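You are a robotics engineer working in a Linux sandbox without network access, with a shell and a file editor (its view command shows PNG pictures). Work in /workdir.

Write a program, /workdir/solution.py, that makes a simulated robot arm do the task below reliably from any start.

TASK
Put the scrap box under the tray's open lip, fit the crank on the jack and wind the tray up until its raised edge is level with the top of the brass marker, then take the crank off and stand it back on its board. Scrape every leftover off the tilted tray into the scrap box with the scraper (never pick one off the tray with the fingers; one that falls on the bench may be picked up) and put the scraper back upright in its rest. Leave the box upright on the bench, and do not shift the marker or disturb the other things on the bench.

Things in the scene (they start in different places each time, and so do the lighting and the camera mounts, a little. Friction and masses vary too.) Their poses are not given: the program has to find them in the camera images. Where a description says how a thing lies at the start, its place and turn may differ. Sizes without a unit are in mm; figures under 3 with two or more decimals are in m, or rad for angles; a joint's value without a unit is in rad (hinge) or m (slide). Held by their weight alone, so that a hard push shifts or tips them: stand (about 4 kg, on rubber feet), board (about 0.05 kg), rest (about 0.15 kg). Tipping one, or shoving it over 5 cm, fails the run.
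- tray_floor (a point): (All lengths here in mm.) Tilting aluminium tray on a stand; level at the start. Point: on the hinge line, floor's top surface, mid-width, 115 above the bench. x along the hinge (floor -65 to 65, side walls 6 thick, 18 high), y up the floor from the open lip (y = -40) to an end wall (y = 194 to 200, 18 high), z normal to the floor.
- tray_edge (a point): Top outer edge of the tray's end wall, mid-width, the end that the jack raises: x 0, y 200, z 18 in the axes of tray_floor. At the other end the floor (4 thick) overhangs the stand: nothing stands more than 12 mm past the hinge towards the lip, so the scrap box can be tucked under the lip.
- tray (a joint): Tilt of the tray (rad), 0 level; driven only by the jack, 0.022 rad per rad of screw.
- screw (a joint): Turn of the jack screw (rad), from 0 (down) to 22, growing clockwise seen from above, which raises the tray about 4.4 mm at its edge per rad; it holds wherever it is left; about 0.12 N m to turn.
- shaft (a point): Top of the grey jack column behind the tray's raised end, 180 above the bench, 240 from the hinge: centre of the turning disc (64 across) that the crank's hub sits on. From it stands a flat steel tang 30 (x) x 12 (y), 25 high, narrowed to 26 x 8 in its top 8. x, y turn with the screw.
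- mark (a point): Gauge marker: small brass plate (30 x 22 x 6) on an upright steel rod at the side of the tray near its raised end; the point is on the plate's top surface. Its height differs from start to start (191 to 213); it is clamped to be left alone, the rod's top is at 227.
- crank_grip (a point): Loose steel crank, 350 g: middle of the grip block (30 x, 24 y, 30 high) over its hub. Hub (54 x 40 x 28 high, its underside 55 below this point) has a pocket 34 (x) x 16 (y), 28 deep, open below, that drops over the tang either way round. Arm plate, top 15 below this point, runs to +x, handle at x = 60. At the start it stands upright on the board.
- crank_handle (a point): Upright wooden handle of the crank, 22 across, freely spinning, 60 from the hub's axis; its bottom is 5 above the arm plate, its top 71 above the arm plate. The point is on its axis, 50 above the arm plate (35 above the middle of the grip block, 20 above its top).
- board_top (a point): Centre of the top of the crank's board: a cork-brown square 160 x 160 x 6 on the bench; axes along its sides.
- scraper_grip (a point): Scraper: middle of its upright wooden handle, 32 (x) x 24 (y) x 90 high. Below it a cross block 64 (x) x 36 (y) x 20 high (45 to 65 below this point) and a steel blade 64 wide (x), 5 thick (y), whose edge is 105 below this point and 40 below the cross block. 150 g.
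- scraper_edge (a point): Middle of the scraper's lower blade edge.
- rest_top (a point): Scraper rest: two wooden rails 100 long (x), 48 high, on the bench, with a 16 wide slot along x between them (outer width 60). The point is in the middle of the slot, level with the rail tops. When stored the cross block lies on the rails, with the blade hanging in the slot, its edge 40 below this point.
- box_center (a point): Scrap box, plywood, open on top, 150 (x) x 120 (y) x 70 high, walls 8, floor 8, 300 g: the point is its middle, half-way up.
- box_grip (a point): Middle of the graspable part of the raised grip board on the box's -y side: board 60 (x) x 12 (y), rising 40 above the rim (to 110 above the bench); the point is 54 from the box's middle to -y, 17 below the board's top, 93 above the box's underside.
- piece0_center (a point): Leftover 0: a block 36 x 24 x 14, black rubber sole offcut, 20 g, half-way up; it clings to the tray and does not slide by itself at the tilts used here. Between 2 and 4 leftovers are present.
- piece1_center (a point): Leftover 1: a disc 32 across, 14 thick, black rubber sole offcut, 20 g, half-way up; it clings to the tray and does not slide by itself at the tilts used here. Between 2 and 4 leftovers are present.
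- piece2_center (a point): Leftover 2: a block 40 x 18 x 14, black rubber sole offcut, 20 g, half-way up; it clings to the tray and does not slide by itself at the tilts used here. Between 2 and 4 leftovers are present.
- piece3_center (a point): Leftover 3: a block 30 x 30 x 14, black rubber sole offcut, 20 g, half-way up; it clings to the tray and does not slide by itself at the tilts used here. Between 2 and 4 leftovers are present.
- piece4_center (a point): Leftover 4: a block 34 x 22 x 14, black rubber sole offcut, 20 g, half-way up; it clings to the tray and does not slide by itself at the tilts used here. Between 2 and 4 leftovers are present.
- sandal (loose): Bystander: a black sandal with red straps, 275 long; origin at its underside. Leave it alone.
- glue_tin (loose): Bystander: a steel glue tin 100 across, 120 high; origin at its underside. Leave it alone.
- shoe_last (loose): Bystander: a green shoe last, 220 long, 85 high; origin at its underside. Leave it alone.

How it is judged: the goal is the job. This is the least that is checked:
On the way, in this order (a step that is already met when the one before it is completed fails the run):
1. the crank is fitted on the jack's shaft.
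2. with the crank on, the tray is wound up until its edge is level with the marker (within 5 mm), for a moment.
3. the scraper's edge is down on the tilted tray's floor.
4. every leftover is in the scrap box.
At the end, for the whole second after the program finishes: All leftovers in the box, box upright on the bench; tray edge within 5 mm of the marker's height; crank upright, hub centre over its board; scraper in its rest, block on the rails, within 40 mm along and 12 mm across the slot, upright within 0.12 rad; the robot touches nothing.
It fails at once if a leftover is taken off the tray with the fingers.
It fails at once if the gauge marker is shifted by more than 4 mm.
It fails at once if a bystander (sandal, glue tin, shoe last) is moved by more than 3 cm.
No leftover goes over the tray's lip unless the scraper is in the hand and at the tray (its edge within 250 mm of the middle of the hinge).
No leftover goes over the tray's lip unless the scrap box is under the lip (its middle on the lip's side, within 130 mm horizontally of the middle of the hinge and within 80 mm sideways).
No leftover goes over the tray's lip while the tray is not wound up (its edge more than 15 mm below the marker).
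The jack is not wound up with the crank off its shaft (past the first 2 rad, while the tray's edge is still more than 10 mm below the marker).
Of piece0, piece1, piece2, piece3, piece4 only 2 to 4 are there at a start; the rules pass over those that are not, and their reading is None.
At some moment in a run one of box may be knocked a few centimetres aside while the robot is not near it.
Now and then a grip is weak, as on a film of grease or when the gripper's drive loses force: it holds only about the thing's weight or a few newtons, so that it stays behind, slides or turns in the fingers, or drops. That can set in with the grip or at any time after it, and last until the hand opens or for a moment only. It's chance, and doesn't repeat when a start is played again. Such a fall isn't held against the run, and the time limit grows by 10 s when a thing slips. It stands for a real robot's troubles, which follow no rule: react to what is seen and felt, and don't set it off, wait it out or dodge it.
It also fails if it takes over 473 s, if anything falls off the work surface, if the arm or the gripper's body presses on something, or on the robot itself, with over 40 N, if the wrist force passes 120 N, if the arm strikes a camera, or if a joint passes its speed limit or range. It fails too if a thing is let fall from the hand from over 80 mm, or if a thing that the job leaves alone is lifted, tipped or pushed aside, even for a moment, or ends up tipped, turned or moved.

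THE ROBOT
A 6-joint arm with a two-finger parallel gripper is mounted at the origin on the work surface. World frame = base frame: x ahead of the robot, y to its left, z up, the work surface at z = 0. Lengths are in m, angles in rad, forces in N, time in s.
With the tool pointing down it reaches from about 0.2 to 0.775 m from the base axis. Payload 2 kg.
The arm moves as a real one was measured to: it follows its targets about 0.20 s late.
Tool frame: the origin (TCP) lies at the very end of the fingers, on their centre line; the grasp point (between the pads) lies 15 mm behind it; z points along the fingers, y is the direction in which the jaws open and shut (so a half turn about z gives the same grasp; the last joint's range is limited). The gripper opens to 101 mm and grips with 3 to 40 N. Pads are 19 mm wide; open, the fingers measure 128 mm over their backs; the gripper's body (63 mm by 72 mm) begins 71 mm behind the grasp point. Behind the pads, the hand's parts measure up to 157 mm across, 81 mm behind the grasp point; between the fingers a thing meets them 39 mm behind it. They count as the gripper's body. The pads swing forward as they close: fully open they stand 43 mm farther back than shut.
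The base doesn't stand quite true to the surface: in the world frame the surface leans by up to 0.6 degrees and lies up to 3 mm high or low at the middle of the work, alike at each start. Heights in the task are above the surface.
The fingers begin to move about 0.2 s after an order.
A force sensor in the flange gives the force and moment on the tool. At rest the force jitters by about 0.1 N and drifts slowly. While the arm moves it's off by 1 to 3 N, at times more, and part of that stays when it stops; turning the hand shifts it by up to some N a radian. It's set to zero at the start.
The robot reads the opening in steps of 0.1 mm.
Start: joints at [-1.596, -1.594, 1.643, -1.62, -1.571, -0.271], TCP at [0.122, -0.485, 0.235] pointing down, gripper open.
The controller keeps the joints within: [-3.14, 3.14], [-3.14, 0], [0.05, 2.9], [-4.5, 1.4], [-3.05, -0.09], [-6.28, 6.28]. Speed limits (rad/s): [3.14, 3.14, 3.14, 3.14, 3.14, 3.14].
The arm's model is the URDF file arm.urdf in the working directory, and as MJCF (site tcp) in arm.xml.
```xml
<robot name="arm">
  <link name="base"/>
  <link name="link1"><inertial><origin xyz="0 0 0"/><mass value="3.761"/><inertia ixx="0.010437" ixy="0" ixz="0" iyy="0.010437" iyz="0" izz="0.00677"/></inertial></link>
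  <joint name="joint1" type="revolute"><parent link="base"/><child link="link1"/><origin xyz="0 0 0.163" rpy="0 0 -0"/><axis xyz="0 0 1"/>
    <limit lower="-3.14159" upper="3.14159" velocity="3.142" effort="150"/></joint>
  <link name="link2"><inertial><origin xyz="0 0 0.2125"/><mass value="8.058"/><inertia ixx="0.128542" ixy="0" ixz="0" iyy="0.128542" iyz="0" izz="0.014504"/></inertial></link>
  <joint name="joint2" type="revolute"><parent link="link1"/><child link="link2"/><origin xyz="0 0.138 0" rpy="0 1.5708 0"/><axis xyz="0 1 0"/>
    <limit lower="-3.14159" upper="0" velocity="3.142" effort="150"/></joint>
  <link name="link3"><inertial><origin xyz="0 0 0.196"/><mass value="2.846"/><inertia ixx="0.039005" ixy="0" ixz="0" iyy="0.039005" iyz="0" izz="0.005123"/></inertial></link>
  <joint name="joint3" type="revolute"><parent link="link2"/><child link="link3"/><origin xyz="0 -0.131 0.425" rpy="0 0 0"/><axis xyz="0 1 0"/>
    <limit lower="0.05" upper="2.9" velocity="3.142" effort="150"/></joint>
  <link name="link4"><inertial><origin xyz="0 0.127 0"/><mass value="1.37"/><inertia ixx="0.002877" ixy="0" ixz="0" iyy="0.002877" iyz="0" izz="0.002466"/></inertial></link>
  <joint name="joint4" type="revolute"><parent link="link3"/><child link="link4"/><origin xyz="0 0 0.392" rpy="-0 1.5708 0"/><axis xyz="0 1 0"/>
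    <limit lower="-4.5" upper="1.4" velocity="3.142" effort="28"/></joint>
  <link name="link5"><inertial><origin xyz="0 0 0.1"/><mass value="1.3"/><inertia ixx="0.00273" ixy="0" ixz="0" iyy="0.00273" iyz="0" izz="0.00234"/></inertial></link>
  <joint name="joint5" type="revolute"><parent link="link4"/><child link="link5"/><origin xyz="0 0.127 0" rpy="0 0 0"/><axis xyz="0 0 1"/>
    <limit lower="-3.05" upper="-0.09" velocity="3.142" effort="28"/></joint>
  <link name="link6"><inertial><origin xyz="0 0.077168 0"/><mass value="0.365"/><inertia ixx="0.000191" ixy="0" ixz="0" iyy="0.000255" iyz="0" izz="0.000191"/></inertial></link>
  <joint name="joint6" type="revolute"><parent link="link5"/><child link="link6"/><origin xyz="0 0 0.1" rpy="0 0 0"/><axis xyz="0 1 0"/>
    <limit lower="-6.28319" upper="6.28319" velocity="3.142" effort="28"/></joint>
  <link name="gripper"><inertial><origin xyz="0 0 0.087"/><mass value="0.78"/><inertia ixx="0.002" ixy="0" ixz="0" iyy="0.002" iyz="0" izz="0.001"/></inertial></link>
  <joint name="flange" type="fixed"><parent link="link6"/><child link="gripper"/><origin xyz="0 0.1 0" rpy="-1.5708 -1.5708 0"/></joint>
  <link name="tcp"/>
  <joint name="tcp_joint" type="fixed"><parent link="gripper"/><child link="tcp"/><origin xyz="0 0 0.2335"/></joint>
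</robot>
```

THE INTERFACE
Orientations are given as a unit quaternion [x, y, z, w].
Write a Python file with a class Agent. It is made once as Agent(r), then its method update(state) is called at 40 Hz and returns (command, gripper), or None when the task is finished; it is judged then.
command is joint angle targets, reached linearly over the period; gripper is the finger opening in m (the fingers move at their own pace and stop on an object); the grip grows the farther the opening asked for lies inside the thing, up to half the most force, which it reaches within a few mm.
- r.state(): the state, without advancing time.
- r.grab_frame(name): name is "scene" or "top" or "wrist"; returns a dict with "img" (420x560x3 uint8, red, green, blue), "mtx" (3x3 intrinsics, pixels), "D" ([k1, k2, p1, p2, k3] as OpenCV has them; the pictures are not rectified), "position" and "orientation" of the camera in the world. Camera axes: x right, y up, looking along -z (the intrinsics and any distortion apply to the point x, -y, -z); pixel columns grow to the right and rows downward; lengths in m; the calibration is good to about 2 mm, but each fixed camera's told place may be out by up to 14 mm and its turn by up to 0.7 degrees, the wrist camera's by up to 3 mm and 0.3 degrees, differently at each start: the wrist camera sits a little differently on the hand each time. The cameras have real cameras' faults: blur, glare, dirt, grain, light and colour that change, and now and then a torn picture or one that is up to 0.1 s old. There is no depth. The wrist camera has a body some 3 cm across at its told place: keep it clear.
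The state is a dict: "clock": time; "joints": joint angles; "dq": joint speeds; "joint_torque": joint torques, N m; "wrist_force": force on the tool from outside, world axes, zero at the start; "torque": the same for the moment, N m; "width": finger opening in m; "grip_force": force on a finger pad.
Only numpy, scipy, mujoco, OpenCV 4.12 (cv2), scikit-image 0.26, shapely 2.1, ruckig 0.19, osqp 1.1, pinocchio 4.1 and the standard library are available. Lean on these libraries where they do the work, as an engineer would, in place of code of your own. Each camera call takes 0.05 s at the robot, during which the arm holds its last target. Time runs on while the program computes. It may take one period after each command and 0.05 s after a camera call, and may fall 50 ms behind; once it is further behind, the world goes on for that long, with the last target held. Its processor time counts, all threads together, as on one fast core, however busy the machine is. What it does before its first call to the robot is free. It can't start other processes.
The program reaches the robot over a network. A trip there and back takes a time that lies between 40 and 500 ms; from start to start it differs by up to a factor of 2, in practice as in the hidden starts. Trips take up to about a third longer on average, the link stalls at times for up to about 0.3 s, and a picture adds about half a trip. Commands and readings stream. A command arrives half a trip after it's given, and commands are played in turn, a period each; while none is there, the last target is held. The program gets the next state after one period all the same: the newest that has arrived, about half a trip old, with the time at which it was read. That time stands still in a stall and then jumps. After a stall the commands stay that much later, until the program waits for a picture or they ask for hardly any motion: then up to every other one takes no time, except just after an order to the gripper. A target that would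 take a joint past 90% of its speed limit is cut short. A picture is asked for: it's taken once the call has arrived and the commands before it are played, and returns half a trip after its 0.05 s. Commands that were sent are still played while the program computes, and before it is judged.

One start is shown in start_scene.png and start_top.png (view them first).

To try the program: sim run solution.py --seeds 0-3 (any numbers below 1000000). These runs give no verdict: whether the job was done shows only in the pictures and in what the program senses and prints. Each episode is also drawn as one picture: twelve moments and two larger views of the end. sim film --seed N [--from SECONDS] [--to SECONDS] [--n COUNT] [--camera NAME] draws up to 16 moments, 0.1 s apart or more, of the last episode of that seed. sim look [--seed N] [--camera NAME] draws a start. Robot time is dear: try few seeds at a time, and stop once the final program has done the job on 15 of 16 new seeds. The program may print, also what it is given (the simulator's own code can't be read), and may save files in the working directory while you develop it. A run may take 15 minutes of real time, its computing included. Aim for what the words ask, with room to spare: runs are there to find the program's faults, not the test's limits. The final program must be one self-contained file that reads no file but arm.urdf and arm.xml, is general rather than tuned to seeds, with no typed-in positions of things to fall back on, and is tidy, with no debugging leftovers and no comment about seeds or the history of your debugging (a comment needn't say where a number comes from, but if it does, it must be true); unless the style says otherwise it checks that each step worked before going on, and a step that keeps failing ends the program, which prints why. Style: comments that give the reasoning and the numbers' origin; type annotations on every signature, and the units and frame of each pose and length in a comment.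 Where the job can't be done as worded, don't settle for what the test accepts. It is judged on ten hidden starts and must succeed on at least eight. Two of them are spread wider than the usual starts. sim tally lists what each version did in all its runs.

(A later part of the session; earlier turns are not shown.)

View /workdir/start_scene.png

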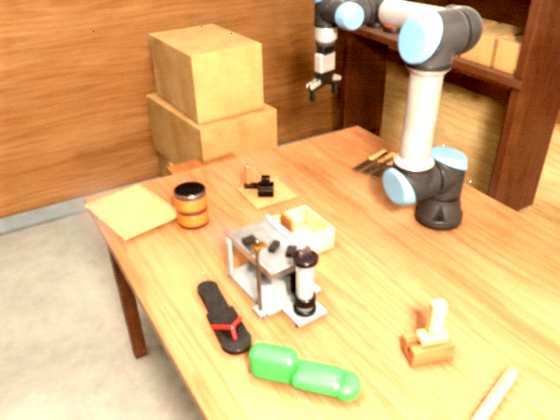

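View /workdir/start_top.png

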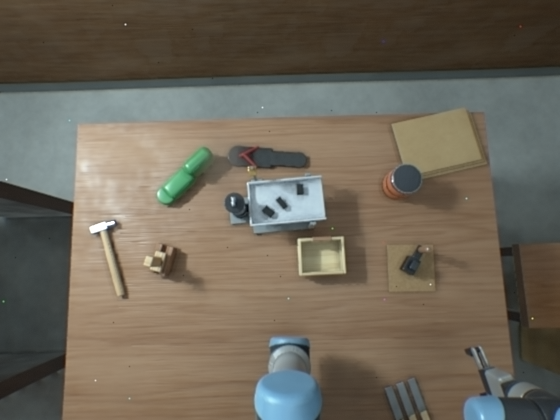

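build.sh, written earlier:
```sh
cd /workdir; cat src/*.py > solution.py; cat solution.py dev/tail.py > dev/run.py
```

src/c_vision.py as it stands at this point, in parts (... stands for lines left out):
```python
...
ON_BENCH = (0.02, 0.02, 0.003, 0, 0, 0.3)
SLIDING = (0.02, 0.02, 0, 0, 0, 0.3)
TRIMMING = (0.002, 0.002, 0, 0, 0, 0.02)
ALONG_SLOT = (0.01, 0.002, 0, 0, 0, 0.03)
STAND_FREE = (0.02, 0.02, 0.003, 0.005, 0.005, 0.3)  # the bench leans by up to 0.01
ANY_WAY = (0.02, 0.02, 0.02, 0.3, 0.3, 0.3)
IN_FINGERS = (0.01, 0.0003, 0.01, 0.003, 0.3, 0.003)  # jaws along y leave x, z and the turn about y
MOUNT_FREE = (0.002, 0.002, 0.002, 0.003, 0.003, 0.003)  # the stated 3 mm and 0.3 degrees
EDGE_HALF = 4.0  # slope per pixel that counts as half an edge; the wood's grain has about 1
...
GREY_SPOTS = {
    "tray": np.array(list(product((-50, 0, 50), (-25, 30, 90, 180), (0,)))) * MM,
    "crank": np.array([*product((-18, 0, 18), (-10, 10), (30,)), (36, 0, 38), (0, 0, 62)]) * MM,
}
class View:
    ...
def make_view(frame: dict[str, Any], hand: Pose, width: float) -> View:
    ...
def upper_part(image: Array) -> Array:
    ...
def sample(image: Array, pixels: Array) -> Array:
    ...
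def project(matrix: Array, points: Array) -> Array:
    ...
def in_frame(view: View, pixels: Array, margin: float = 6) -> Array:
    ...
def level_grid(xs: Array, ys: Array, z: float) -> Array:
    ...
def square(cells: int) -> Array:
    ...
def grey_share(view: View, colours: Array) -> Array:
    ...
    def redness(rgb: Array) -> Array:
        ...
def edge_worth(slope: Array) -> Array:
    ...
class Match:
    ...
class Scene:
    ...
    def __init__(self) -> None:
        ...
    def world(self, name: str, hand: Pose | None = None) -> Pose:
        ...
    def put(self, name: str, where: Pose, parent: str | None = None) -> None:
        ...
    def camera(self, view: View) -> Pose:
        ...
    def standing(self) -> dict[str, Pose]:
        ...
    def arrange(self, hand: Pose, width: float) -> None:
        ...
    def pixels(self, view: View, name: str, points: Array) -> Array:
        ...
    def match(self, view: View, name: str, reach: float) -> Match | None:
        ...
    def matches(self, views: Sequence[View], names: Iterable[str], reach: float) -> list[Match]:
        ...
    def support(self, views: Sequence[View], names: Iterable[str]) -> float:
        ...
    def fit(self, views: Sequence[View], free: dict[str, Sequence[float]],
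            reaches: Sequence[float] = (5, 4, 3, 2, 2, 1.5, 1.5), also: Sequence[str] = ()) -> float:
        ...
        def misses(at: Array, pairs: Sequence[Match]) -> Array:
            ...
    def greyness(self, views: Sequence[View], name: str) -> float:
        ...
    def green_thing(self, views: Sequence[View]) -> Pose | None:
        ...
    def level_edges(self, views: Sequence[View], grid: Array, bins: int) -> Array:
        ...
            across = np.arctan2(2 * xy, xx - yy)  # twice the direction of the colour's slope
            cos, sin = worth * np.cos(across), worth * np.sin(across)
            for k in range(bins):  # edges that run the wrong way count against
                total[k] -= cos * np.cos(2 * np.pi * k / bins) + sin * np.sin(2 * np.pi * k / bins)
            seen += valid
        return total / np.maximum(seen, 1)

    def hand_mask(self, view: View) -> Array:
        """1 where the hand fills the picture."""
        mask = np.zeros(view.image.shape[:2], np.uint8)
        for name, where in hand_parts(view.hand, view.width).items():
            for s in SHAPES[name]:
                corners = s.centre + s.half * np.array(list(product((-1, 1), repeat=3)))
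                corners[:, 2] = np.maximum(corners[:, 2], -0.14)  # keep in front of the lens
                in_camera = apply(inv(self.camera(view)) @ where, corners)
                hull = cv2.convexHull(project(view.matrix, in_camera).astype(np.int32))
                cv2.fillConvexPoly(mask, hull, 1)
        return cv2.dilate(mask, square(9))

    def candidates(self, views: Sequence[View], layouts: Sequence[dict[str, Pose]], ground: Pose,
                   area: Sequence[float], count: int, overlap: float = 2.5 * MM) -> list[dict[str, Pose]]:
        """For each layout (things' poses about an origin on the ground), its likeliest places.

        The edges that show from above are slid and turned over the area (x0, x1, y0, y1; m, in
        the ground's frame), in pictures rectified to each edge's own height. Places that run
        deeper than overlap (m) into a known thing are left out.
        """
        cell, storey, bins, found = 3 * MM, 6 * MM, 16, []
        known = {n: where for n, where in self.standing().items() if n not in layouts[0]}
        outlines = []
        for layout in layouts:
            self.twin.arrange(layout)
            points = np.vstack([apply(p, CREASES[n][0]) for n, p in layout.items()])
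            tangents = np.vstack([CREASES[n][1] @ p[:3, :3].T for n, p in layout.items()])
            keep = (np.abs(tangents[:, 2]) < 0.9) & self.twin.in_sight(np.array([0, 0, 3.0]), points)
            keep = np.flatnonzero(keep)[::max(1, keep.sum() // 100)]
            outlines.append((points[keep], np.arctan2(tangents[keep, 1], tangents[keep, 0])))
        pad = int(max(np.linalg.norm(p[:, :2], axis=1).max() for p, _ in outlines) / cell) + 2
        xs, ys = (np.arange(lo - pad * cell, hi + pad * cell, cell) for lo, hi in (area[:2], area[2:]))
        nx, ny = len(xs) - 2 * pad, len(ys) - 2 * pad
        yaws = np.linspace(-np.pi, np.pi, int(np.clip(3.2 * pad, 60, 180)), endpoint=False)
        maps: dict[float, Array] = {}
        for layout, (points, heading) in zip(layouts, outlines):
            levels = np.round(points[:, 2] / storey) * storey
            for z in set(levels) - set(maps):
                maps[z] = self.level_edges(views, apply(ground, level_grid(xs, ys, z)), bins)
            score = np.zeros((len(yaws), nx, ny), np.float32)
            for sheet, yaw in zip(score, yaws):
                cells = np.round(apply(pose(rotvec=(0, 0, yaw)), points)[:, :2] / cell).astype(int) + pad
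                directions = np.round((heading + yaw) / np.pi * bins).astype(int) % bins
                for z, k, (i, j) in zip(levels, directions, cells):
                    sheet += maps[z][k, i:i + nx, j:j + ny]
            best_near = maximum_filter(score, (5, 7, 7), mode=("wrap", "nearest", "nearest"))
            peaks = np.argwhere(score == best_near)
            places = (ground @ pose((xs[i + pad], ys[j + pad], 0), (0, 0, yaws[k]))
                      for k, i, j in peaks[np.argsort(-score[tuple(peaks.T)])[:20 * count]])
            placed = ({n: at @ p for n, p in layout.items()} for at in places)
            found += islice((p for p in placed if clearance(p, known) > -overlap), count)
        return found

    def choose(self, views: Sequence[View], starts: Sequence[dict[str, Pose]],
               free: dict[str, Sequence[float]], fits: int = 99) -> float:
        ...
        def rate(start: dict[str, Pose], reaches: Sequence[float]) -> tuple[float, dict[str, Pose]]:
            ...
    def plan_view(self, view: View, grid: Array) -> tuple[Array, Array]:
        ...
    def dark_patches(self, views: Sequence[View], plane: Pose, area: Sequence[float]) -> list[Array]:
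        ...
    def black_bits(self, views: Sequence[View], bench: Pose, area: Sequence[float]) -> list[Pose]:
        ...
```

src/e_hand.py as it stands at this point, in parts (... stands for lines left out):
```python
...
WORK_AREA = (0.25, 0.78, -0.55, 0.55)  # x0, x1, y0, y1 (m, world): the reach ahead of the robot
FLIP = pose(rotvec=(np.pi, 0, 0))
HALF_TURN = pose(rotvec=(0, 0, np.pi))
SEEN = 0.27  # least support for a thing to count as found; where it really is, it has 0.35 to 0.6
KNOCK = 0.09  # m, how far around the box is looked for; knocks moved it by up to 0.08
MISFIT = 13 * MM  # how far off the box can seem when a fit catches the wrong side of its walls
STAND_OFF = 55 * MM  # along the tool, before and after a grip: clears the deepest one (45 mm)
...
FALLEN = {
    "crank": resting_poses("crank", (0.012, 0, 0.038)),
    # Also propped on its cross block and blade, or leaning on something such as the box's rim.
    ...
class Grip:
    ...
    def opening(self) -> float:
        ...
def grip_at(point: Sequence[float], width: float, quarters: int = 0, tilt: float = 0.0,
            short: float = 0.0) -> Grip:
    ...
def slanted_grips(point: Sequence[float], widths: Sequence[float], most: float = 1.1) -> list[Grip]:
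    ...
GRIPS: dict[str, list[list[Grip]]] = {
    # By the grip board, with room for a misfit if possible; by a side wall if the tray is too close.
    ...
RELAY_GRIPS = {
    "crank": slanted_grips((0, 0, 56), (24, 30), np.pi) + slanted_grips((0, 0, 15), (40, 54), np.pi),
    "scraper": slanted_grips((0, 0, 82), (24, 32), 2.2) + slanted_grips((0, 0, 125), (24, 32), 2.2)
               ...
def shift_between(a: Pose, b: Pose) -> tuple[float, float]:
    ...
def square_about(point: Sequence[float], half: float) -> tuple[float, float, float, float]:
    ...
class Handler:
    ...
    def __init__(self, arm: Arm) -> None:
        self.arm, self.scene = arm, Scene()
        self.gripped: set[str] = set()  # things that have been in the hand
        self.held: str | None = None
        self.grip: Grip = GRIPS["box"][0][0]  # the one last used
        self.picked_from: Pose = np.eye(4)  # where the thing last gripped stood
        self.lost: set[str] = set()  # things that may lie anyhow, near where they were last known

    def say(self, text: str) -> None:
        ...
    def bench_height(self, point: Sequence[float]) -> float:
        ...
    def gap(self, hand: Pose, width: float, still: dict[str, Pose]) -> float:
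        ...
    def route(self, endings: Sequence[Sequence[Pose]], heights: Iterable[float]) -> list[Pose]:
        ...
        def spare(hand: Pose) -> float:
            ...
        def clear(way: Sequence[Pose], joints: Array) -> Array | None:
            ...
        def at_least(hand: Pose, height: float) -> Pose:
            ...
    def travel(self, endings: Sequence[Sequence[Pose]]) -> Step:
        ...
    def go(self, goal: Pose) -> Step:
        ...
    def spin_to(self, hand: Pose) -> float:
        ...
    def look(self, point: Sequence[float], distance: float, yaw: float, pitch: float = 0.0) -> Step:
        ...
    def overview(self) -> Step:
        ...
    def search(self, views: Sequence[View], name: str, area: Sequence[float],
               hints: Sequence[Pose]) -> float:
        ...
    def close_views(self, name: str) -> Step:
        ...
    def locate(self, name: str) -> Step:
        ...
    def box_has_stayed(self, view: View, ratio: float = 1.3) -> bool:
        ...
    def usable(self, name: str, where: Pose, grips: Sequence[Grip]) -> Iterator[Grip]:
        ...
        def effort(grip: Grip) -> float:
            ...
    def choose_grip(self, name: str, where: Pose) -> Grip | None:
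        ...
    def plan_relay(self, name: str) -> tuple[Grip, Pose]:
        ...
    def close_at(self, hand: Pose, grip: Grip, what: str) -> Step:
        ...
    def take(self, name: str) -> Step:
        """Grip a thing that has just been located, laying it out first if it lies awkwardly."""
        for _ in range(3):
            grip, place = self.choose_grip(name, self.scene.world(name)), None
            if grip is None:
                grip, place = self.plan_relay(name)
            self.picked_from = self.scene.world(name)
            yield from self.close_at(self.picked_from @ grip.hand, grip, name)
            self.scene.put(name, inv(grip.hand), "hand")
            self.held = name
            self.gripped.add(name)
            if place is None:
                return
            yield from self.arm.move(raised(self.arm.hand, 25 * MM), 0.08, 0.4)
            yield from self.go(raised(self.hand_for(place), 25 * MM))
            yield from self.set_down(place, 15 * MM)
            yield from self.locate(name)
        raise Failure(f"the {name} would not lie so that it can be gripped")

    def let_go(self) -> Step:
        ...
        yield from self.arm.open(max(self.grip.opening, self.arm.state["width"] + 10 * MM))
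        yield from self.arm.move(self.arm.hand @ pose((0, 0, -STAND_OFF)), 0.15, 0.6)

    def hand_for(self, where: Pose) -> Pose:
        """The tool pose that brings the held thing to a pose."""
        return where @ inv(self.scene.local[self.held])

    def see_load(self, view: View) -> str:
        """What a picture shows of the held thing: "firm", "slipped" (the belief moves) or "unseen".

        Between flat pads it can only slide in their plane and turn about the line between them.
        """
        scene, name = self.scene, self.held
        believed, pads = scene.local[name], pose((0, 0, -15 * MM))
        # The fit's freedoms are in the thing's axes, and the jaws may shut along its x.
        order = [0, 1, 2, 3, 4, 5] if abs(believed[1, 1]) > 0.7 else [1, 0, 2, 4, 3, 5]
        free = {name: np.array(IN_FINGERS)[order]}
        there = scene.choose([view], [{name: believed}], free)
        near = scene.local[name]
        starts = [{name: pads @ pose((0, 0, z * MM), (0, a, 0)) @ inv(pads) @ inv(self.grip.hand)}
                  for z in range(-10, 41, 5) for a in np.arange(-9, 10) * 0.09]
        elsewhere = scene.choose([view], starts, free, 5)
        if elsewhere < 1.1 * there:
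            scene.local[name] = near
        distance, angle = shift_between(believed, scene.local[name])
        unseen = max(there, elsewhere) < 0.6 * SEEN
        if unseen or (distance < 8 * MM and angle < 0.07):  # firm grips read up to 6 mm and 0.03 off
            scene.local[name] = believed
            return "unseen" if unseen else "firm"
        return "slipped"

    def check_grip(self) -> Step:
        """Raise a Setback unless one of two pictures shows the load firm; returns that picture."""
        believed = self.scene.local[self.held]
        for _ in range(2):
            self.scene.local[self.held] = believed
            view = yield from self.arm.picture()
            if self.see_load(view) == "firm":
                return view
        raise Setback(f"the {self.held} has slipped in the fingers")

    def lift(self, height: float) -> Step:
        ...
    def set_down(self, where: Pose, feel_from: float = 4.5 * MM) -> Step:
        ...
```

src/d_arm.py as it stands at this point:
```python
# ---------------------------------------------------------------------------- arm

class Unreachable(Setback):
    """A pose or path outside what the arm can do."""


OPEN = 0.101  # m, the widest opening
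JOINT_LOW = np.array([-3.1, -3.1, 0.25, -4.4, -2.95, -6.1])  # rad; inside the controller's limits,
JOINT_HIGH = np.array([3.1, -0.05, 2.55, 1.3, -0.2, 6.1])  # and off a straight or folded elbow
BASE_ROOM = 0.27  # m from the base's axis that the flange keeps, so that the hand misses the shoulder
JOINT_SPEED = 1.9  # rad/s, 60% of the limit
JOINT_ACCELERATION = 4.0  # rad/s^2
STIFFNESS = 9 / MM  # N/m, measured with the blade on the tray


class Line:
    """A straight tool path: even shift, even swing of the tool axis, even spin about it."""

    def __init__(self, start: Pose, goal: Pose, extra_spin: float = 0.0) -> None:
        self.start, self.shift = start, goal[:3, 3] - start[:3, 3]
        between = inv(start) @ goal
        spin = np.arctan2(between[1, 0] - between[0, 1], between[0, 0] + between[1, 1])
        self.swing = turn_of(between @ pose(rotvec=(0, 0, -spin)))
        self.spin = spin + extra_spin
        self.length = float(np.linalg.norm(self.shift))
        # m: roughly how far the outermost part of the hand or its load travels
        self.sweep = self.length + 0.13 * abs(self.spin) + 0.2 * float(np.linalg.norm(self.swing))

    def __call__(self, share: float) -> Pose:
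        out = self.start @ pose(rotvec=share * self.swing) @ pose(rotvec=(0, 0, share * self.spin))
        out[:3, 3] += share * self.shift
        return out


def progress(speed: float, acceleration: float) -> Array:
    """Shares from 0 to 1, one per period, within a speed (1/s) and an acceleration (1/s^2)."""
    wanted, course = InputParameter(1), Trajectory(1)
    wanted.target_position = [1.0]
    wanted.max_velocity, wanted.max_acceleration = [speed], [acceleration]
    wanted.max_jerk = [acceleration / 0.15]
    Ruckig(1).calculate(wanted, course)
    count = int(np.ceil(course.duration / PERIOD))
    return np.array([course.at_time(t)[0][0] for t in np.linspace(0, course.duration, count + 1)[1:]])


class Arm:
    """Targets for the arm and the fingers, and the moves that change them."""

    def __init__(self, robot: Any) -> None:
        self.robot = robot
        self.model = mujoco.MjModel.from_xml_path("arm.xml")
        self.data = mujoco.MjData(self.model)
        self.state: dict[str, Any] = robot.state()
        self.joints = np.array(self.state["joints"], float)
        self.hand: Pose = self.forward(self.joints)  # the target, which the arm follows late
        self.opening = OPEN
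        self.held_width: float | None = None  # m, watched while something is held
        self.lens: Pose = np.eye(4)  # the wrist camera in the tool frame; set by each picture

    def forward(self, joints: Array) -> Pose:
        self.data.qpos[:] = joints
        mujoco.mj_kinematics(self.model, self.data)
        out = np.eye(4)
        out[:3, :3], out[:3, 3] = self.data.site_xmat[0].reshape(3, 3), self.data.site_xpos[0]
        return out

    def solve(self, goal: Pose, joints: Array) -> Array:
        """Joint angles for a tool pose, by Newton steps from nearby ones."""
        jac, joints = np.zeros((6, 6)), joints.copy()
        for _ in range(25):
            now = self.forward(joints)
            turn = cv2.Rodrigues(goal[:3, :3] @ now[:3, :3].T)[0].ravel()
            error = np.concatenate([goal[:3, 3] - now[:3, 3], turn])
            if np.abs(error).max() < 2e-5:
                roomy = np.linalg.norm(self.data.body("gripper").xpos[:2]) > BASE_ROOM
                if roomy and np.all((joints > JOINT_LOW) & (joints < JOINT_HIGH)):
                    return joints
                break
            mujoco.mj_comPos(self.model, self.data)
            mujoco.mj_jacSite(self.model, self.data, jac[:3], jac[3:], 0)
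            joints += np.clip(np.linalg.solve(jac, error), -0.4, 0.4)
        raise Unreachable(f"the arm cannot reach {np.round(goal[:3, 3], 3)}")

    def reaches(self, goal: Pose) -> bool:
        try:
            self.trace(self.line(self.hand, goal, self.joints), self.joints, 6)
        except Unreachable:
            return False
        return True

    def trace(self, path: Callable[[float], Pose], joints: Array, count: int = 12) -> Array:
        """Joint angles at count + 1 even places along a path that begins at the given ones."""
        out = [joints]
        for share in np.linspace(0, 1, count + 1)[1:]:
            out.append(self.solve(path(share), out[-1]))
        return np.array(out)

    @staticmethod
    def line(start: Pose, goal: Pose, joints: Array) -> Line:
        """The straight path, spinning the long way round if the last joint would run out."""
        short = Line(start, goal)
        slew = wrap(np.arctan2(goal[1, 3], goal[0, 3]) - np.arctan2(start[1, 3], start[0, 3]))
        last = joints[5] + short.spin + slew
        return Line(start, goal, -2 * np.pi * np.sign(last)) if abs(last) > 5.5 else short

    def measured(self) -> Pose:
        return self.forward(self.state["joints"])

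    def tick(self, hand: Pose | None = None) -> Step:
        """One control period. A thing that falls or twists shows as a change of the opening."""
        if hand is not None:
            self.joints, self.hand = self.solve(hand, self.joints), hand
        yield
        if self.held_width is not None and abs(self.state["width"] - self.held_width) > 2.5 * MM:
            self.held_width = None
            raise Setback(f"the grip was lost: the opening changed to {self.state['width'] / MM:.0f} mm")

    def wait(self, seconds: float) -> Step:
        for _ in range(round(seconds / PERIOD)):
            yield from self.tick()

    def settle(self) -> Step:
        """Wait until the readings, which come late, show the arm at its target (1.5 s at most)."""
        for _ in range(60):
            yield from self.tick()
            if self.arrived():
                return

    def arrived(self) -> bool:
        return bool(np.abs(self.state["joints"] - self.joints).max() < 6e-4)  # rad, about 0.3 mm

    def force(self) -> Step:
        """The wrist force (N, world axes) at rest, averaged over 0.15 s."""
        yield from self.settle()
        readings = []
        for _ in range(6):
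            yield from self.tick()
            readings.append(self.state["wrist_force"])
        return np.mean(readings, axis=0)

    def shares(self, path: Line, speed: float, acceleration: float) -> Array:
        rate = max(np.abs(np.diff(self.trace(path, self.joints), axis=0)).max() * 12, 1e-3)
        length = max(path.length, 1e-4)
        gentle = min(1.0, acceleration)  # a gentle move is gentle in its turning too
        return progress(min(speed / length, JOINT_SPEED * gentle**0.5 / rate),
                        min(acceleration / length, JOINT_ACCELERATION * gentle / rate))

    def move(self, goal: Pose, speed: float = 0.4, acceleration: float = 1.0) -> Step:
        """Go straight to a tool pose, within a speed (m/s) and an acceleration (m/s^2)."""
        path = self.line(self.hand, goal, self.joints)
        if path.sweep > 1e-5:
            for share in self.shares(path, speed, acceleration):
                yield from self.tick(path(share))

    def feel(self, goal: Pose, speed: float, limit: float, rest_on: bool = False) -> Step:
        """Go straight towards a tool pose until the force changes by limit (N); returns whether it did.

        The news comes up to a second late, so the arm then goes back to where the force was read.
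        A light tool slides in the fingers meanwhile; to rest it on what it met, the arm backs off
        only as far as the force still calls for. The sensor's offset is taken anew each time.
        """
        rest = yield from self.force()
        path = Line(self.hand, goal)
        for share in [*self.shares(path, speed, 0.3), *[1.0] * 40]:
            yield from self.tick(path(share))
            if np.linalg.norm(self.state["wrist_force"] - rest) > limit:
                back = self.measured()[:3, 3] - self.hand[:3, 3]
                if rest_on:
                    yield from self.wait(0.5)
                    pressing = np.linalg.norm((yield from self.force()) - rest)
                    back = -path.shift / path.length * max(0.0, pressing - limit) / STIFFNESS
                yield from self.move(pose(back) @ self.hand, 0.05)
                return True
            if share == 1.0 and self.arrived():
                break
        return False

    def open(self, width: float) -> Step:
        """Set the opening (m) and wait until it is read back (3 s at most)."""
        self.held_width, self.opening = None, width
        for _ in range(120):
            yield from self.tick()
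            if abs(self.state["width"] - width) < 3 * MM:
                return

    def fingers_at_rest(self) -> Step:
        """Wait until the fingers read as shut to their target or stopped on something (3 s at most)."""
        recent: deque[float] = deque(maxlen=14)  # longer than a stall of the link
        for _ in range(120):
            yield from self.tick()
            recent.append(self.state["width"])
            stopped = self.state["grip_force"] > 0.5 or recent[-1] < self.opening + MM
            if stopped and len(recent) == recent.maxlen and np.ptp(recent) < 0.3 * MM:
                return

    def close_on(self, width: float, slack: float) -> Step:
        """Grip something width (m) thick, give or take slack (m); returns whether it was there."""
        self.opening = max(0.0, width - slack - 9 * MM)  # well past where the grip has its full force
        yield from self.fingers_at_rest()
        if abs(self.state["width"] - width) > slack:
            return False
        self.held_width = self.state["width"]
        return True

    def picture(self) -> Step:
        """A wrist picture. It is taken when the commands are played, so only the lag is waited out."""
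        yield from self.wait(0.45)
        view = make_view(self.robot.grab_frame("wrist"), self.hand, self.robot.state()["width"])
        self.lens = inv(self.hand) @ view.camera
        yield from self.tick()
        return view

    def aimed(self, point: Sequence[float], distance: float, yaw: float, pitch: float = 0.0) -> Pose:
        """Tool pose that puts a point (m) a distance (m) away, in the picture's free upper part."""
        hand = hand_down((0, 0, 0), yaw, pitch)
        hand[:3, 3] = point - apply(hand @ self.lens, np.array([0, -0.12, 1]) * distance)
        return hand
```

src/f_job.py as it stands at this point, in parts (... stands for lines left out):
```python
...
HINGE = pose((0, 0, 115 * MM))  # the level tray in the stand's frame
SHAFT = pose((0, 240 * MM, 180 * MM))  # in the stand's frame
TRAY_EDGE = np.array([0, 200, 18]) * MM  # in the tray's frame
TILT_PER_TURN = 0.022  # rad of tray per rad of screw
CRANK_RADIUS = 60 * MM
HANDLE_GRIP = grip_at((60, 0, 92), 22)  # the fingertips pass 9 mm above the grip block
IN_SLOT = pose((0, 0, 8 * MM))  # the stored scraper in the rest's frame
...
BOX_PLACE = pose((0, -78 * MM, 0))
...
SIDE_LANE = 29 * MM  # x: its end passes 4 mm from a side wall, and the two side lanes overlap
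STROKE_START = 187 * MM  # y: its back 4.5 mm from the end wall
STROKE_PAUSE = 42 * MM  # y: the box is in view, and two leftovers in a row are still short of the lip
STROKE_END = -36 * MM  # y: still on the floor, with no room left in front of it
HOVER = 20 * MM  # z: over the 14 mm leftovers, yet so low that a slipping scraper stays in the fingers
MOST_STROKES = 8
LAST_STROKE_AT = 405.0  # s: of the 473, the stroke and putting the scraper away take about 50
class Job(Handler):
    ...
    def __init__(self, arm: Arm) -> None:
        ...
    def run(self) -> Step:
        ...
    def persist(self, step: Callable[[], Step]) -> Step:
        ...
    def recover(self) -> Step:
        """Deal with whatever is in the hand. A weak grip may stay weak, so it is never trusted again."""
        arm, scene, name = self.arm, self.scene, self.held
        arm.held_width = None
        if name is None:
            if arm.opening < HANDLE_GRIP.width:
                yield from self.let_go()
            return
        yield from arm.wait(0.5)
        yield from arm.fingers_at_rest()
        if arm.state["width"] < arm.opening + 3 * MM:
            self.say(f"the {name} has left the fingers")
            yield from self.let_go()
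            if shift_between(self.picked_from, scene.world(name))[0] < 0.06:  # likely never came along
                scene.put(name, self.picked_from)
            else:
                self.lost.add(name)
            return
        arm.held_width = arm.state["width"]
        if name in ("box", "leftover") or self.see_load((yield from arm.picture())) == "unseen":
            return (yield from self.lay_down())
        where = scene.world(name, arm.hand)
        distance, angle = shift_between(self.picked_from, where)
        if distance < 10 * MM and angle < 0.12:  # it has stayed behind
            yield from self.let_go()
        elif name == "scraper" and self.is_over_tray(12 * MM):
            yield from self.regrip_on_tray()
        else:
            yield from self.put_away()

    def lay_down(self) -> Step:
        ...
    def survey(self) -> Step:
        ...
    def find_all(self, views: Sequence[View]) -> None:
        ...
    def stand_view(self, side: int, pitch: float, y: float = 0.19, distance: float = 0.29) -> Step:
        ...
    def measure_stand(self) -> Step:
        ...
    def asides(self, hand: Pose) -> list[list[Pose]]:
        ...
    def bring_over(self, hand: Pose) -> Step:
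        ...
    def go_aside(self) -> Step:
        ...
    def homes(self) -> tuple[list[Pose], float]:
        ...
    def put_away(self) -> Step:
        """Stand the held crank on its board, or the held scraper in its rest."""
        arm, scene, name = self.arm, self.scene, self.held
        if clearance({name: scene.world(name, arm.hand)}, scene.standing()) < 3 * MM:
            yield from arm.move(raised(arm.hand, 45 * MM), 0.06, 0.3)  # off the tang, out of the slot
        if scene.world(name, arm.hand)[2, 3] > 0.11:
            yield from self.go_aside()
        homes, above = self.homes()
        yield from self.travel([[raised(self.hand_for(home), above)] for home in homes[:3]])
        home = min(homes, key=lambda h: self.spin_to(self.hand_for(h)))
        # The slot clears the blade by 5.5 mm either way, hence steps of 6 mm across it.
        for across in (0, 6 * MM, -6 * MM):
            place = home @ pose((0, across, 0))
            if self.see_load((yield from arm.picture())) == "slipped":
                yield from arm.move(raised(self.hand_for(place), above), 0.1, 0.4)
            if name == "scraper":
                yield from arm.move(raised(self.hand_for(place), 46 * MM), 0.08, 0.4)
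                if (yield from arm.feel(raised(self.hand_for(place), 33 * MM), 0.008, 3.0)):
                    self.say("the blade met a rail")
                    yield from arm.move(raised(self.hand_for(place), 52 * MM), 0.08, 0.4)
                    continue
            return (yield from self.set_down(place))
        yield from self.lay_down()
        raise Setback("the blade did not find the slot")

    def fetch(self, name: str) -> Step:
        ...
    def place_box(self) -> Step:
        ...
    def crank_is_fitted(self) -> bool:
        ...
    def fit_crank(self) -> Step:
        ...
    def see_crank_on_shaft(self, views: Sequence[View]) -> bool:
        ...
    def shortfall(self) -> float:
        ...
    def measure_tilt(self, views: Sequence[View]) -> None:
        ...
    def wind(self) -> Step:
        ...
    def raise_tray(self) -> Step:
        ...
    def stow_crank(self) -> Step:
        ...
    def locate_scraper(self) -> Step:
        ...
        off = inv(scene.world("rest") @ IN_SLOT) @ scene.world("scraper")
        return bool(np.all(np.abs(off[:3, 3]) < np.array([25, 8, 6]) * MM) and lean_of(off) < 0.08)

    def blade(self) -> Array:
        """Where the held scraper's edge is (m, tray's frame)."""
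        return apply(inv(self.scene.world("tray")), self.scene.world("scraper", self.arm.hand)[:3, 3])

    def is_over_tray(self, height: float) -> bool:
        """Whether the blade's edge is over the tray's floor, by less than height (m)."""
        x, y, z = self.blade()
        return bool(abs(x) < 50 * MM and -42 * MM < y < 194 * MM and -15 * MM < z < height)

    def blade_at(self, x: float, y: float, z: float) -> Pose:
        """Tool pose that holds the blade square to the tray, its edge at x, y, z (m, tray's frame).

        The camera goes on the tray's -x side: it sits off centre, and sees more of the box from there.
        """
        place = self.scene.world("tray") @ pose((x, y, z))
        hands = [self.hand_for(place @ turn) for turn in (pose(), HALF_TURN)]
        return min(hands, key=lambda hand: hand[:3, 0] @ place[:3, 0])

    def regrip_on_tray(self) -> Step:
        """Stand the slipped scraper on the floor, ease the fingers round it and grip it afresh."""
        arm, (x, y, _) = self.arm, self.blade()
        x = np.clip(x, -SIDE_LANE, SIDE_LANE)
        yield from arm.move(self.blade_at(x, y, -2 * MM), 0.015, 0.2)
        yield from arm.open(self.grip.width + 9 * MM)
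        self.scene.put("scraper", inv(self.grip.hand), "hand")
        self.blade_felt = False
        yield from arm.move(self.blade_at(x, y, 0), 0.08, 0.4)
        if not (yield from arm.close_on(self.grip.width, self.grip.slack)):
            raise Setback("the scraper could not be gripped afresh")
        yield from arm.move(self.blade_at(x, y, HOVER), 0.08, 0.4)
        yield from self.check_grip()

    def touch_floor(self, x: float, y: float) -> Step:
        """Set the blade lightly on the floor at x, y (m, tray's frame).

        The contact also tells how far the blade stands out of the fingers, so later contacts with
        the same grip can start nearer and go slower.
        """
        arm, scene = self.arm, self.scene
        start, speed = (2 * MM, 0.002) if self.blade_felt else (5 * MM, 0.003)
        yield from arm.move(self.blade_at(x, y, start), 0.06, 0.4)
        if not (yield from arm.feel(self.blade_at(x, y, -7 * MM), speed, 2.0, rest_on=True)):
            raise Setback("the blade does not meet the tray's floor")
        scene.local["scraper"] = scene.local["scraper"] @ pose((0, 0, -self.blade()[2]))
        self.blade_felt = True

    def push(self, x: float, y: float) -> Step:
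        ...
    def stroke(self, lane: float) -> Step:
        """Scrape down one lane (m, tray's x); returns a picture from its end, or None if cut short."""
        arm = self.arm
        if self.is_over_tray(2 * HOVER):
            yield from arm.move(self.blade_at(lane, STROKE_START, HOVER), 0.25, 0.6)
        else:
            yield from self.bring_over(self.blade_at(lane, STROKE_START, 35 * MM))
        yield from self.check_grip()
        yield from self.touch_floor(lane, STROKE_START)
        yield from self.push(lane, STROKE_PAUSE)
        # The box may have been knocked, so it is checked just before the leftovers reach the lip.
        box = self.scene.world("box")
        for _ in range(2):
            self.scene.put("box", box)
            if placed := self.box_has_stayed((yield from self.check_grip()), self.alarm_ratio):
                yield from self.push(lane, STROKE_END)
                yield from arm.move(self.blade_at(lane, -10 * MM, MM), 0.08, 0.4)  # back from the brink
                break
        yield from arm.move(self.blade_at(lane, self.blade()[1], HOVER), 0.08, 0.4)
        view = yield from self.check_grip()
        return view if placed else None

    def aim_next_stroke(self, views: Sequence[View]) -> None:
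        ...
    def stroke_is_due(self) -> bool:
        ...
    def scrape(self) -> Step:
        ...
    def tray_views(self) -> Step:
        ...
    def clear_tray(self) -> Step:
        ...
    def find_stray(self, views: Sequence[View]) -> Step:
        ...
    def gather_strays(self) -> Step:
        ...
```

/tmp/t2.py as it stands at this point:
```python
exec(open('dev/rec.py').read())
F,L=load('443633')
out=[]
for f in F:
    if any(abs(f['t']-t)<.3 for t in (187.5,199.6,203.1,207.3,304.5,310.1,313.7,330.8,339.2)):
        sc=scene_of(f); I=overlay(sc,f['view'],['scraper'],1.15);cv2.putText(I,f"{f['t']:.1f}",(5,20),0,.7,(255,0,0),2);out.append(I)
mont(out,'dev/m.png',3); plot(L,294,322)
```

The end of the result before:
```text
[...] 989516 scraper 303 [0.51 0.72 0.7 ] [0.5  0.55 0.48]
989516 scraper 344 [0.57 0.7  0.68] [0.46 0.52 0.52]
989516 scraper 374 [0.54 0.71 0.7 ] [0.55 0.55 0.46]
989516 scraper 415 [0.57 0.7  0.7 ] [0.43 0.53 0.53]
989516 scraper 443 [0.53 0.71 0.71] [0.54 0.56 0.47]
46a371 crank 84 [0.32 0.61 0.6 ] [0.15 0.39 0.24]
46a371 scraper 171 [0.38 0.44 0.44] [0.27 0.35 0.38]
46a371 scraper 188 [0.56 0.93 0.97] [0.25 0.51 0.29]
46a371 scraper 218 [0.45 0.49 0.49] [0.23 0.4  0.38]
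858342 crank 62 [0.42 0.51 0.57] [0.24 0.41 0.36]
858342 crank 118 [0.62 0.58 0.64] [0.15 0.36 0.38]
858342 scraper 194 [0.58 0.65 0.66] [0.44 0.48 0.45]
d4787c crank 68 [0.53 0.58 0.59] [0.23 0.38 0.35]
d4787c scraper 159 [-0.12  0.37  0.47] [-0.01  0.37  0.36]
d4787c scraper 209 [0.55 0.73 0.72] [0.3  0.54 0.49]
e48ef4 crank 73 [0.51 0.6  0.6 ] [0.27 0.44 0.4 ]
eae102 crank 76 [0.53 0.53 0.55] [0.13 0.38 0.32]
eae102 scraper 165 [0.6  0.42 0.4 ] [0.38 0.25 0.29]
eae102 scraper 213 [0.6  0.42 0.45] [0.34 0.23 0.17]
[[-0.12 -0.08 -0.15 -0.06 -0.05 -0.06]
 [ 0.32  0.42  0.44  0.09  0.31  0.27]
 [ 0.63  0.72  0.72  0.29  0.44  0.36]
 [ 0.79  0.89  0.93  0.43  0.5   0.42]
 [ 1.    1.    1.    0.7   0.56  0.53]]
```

```bash
cd /workdir && python - <<'E'
p='src/c_vision.py'; s=open(p).read()
a=s.index("    def hand_mask("); b=s.index("    def candidates(")
s=s[:a]+'''    def silhouette(self, view: View, poses: dict[str, Pose]) -> Array:
        """1 where things in or of the hand, at the given poses (tool frame), fill the picture."""
        mask = np.zeros(view.image.shape[:2], np.uint8)
        for name, where in poses.items():
            for s in SHAPES[name]:
                corners = apply(where, s.centre + s.half * np.array(list(product((-1, 1), repeat=3))))
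                corners[:, 2] = np.maximum(corners[:, 2], -0.14)  # keep in front of the lens
                pixels = project(view.matrix, apply(inv(self.camera(view)) @ view.hand, corners))
                cv2.fillConvexPoly(mask, cv2.convexHull(pixels.astype(np.int32)), 1)
        return mask

    def hand_mask(self, view: View) -> Array:
        """1 where the hand fills the picture."""
        return cv2.dilate(self.silhouette(view, hand_parts(np.eye(4), view.width)), square(9))

    def looks_unmoved(self, name: str, held_at: Pose, before: View, now: View) -> bool:
        """Whether a load, at a pose (tool frame) in an earlier picture, still looks as it did then.

        The camera rides with the hand and a slip moves the load up or down the picture, so the
        edges that run across it must line up best with no shift. This needs no model of the edges,
        which glare can mislead. Firm loads correlated by 0.3 after a turn to other light, else by 0.9.
        """
        def crosswise(view: View) -> Array:
            smooth = cv2.GaussianBlur(view.tones, (0, 0), 1.0)
            dx, dy = (np.sum(cv2.Sobel(smooth, -1, *order, scale=1 / 8) ** 2, axis=2)
                      for order in ((1, 0), (0, 1)))
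            return dy / (dx + dy + (EDGE_HALF / 2) ** 2)

        inside = cv2.erode(self.silhouette(before, {name: held_at}), square(5)) > self.hand_mask(before)
        if inside.sum() < 400:
            return False
        old, new = crosswise(before)[inside], crosswise(now)
        alike = {rows: np.corrcoef(old, np.roll(new, rows, 0)[inside])[0, 1] for rows in range(-40, 41, 2)}
        best = max(alike, key=alike.get)
        return abs(best) <= 2 and alike[best] > 0.3

'''+s[b:]
open(p,'w').write(s)

p='src/e_hand.py'; s=open(p).read()
a=s.index("    def see_load("); b=s.index("    def check_grip(")
s=s[:a]+'''    def note_load(self) -> Step:
        """Take a picture of a freshly gripped thing, for later ones to be compared with."""
        self.firm = (self.scene.local[self.held], (yield from self.arm.picture()))

    def fit_load(self, view: View) -> float:
        """Fit the held thing's pose to a picture; returns its support.

        Between flat pads it can only slide in their plane and turn about the line between them.
        """
        scene, name = self.scene, self.held
        believed, pads = scene.local[name], pose((0, 0, -15 * MM))
        # The fit's freedoms are in the thing's axes, and the jaws may shut along its x.
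        order = [0, 1, 2, 3, 4, 5] if abs(believed[1, 1]) > 0.7 else [1, 0, 2, 4, 3, 5]
        free = {name: np.array(IN_FINGERS)[order]}
        there = scene.choose([view], [{name: believed}], free)
        near = scene.local[name]
        starts = [{name: pads @ pose((0, 0, z * MM), (0, a, 0)) @ inv(pads) @ inv(self.grip.hand)}
                  for z in range(-10, 41, 5) for a in np.arange(-9, 10) * 0.09]
        elsewhere = scene.choose([view], starts, free, 5)
        if elsewhere < 1.1 * there:
            scene.local[name] = near
        return max(there, elsewhere)

    def see_load(self, view: View) -> str:
        """What a picture shows of the held thing: "firm", "slipped" (the belief moves) or "unseen"."""
        scene, name = self.scene, self.held
        believed = scene.local[name]
        if scene.looks_unmoved(name, *self.firm, view):
            scene.local[name] = self.firm[0]
        elif self.fit_load(view) < 0.6 * SEEN:
            scene.local[name] = believed
            return "unseen"
        distance, angle = shift_between(believed, scene.local[name])
        if distance > 8 * MM or angle > 0.07:  # fits of firm grips read up to 6 mm and 0.03 off
            return "slipped"
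        scene.local[name], self.firm = believed, (believed, view)
        return "firm"

'''+s[b:]
s=s.replace('''            self.gripped.add(name)
''','''            self.gripped.add(name)
            yield from self.note_load()
''')
s=s.replace('''        self.picked_from: Pose''','''        self.firm: tuple[Pose, View] | None = None  # the load (tool frame) when last seen firm
        self.picked_from: Pose''')
open(p,'w').write(s)

p='src/d_arm.py'; s=open(p).read()
s=s.replace("self.held_width) > 2.5 * MM:","self.held_width) > self.leeway:").replace('''        self.lens: Pose''','''        self.leeway = 0.0  # m, how far that may change
        self.lens: Pose''').replace('''        self.held_width = self.state["width"]
        return True''','''        self.held_width, self.leeway = self.state["width"], 0.8 * slack
        return True''')
open(p,'w').write(s)

p='src/f_job.py'; s=open(p).read()
a=s.index("    def regrip_on_tray("); b=s.index("    def touch_floor(")
s=s[:a]+'''    def regrip_on_tray(self) -> Step:
        """Stand the scraper on the floor, ease the fingers round it and grip it afresh.

        However far it has slid out of the fingers, it bears before the hand is at its usual height.
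        """
        arm, scene, (x, y, _) = self.arm, self.scene, self.blade()
        x = np.clip(x, -SIDE_LANE, SIDE_LANE)
        yield from arm.feel(self.blade_at(x, y, -5 * MM), 0.005, 2.5, rest_on=True)
        yield from arm.open(self.grip.width + 7 * MM)
        # 6 mm higher on the handle, so that the palm clears it even if the blade is on a leftover.
        scene.put("scraper", inv(self.grip.hand) @ pose((0, 0, -6 * MM)), "hand")
        self.blade_felt = False
        yield from arm.move(self.blade_at(x, y, 0), 0.08, 0.4)
        if not (yield from arm.close_on(self.grip.width, self.grip.slack)):
            raise Setback("the scraper could not be gripped afresh")
        yield from self.note_load()
        yield from arm.move(self.blade_at(x, y, HOVER), 0.08, 0.4)
        yield from self.check_grip()

'''+s[b:]
s=s.replace('''        if name in ("box", "leftover") or self.see_load''','''        if name == "scraper":
            seen_at, scene.local[name] = scene.local[name], inv(self.grip.hand)
            if self.is_over_tray():
                return (yield from self.regrip_on_tray())
            scene.local[name] = seen_at
        if name in ("box", "leftover") or self.see_load''').replace('''        elif name == "scraper" and self.is_over_tray(12 * MM):
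            yield from self.regrip_on_tray()
''','')
s=s.replace('''    def is_over_tray(self, height: float) -> bool:
        """Whether the blade's edge is over the tray's floor, by less than height (m)."""
        x, y, z = self.blade()
        return bool(abs(x) < 50 * MM and -42 * MM < y < 194 * MM and -15 * MM < z < height)
''','''    def is_over_tray(self) -> bool:
        """Whether the blade is at its work: square to the tray's floor, and on or just over it."""
        off = inv(self.scene.world("tray")) @ self.scene.world("scraper", self.arm.hand)
        x, y, z = off[:3, 3]
        return bool(abs(x) < 40 * MM and -42 * MM < y < 194 * MM and z < 45 * MM and lean_of(off) < 0.15)
''').replace("self.is_over_tray(2 * HOVER)","self.is_over_tray()")
open(p,'w').write(s)
E
sh dev/build.sh
cat > /tmp/t4.py <<'E'
exec(open('dev/rec.py').read())
fp=[];n_=0;t_=0
for k in ('443633','a09388','7e85f9','989516','46a371','858342','d4787c','e48ef4','eae102'):
    F,L=load(k);prev=None;last={}
    for f in F:
        n=next((n for n,p in f['parent'].items() if p=='hand'),None)
        if n is None: prev=None;continue
        sc=scene_of(f)
        if prev is not None:
            t=time.time();r=sc.looks_unmoved(n,prev['local'][n],prev['view'],f['view']);n_+=1;t_+=time.time()-t
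            if not r: fp.append((k,n,round(f['t'])))
        prev=f
print(n_,t_/n_,fp)
for k,a,bs in (('7e85f9',85,(68,69)),('a09388',191,(170.6,172.3)),('a09388',86.7,(170.6,)),('a09388',275.4,(286,351.6))):
    F,L=load(k);g=lambda t:min(F,key=lambda f:abs(f['t']-t));f=g(a);n=next(n for n,p in f['parent'].items() if p=='hand')
    print([scene_of(f).looks_unmoved(n,f['local'][n],f['view'],g(b)['view']) for b in bs])
F,L=load('2e131c');o=[]
for f in F[-4:]:
    sc=scene_of(f);st=sc.world('stand');v=f['view']
    flat=level_grid(np.arange(0,.28,.002),np.arange(-.3,0,.002),.006)
    c,seen=sc.plan_view(v,apply(st,flat));d=c.mean(axis=2)/np.median(upper_part(v.image)[::8, ::8].mean(axis=2));g=grey_share(v,c)
    o.append(np.vstack([c[...,::-1]*(.5+.5*seen[...,None]),np.dstack([(d<.65)*255*seen,(g>.55)*255*seen,seen*80])]))
    print([np.round((inv(st)@p)[:2,3]*1e3) for p in sc.black_bits([v],st,(-.2,.2,-.26,.06))])
cv2.imwrite('dev/p.png',cv2.resize(np.hstack(o).astype(np.uint8),None,fx=2,fy=2))
E
python /tmp/t4.py
```

View /workdir/dev/p.png

```text
133 0.03867193272239283 [('a09388', 'scraper', 286)]
[False, False]
[False, False]
[False]
[False, False]
[array([  72., -179.])]
[array([  67., -180.]), array([189., -94.])]
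[array([188., -88.])]
[array([  61., -171.])]
```

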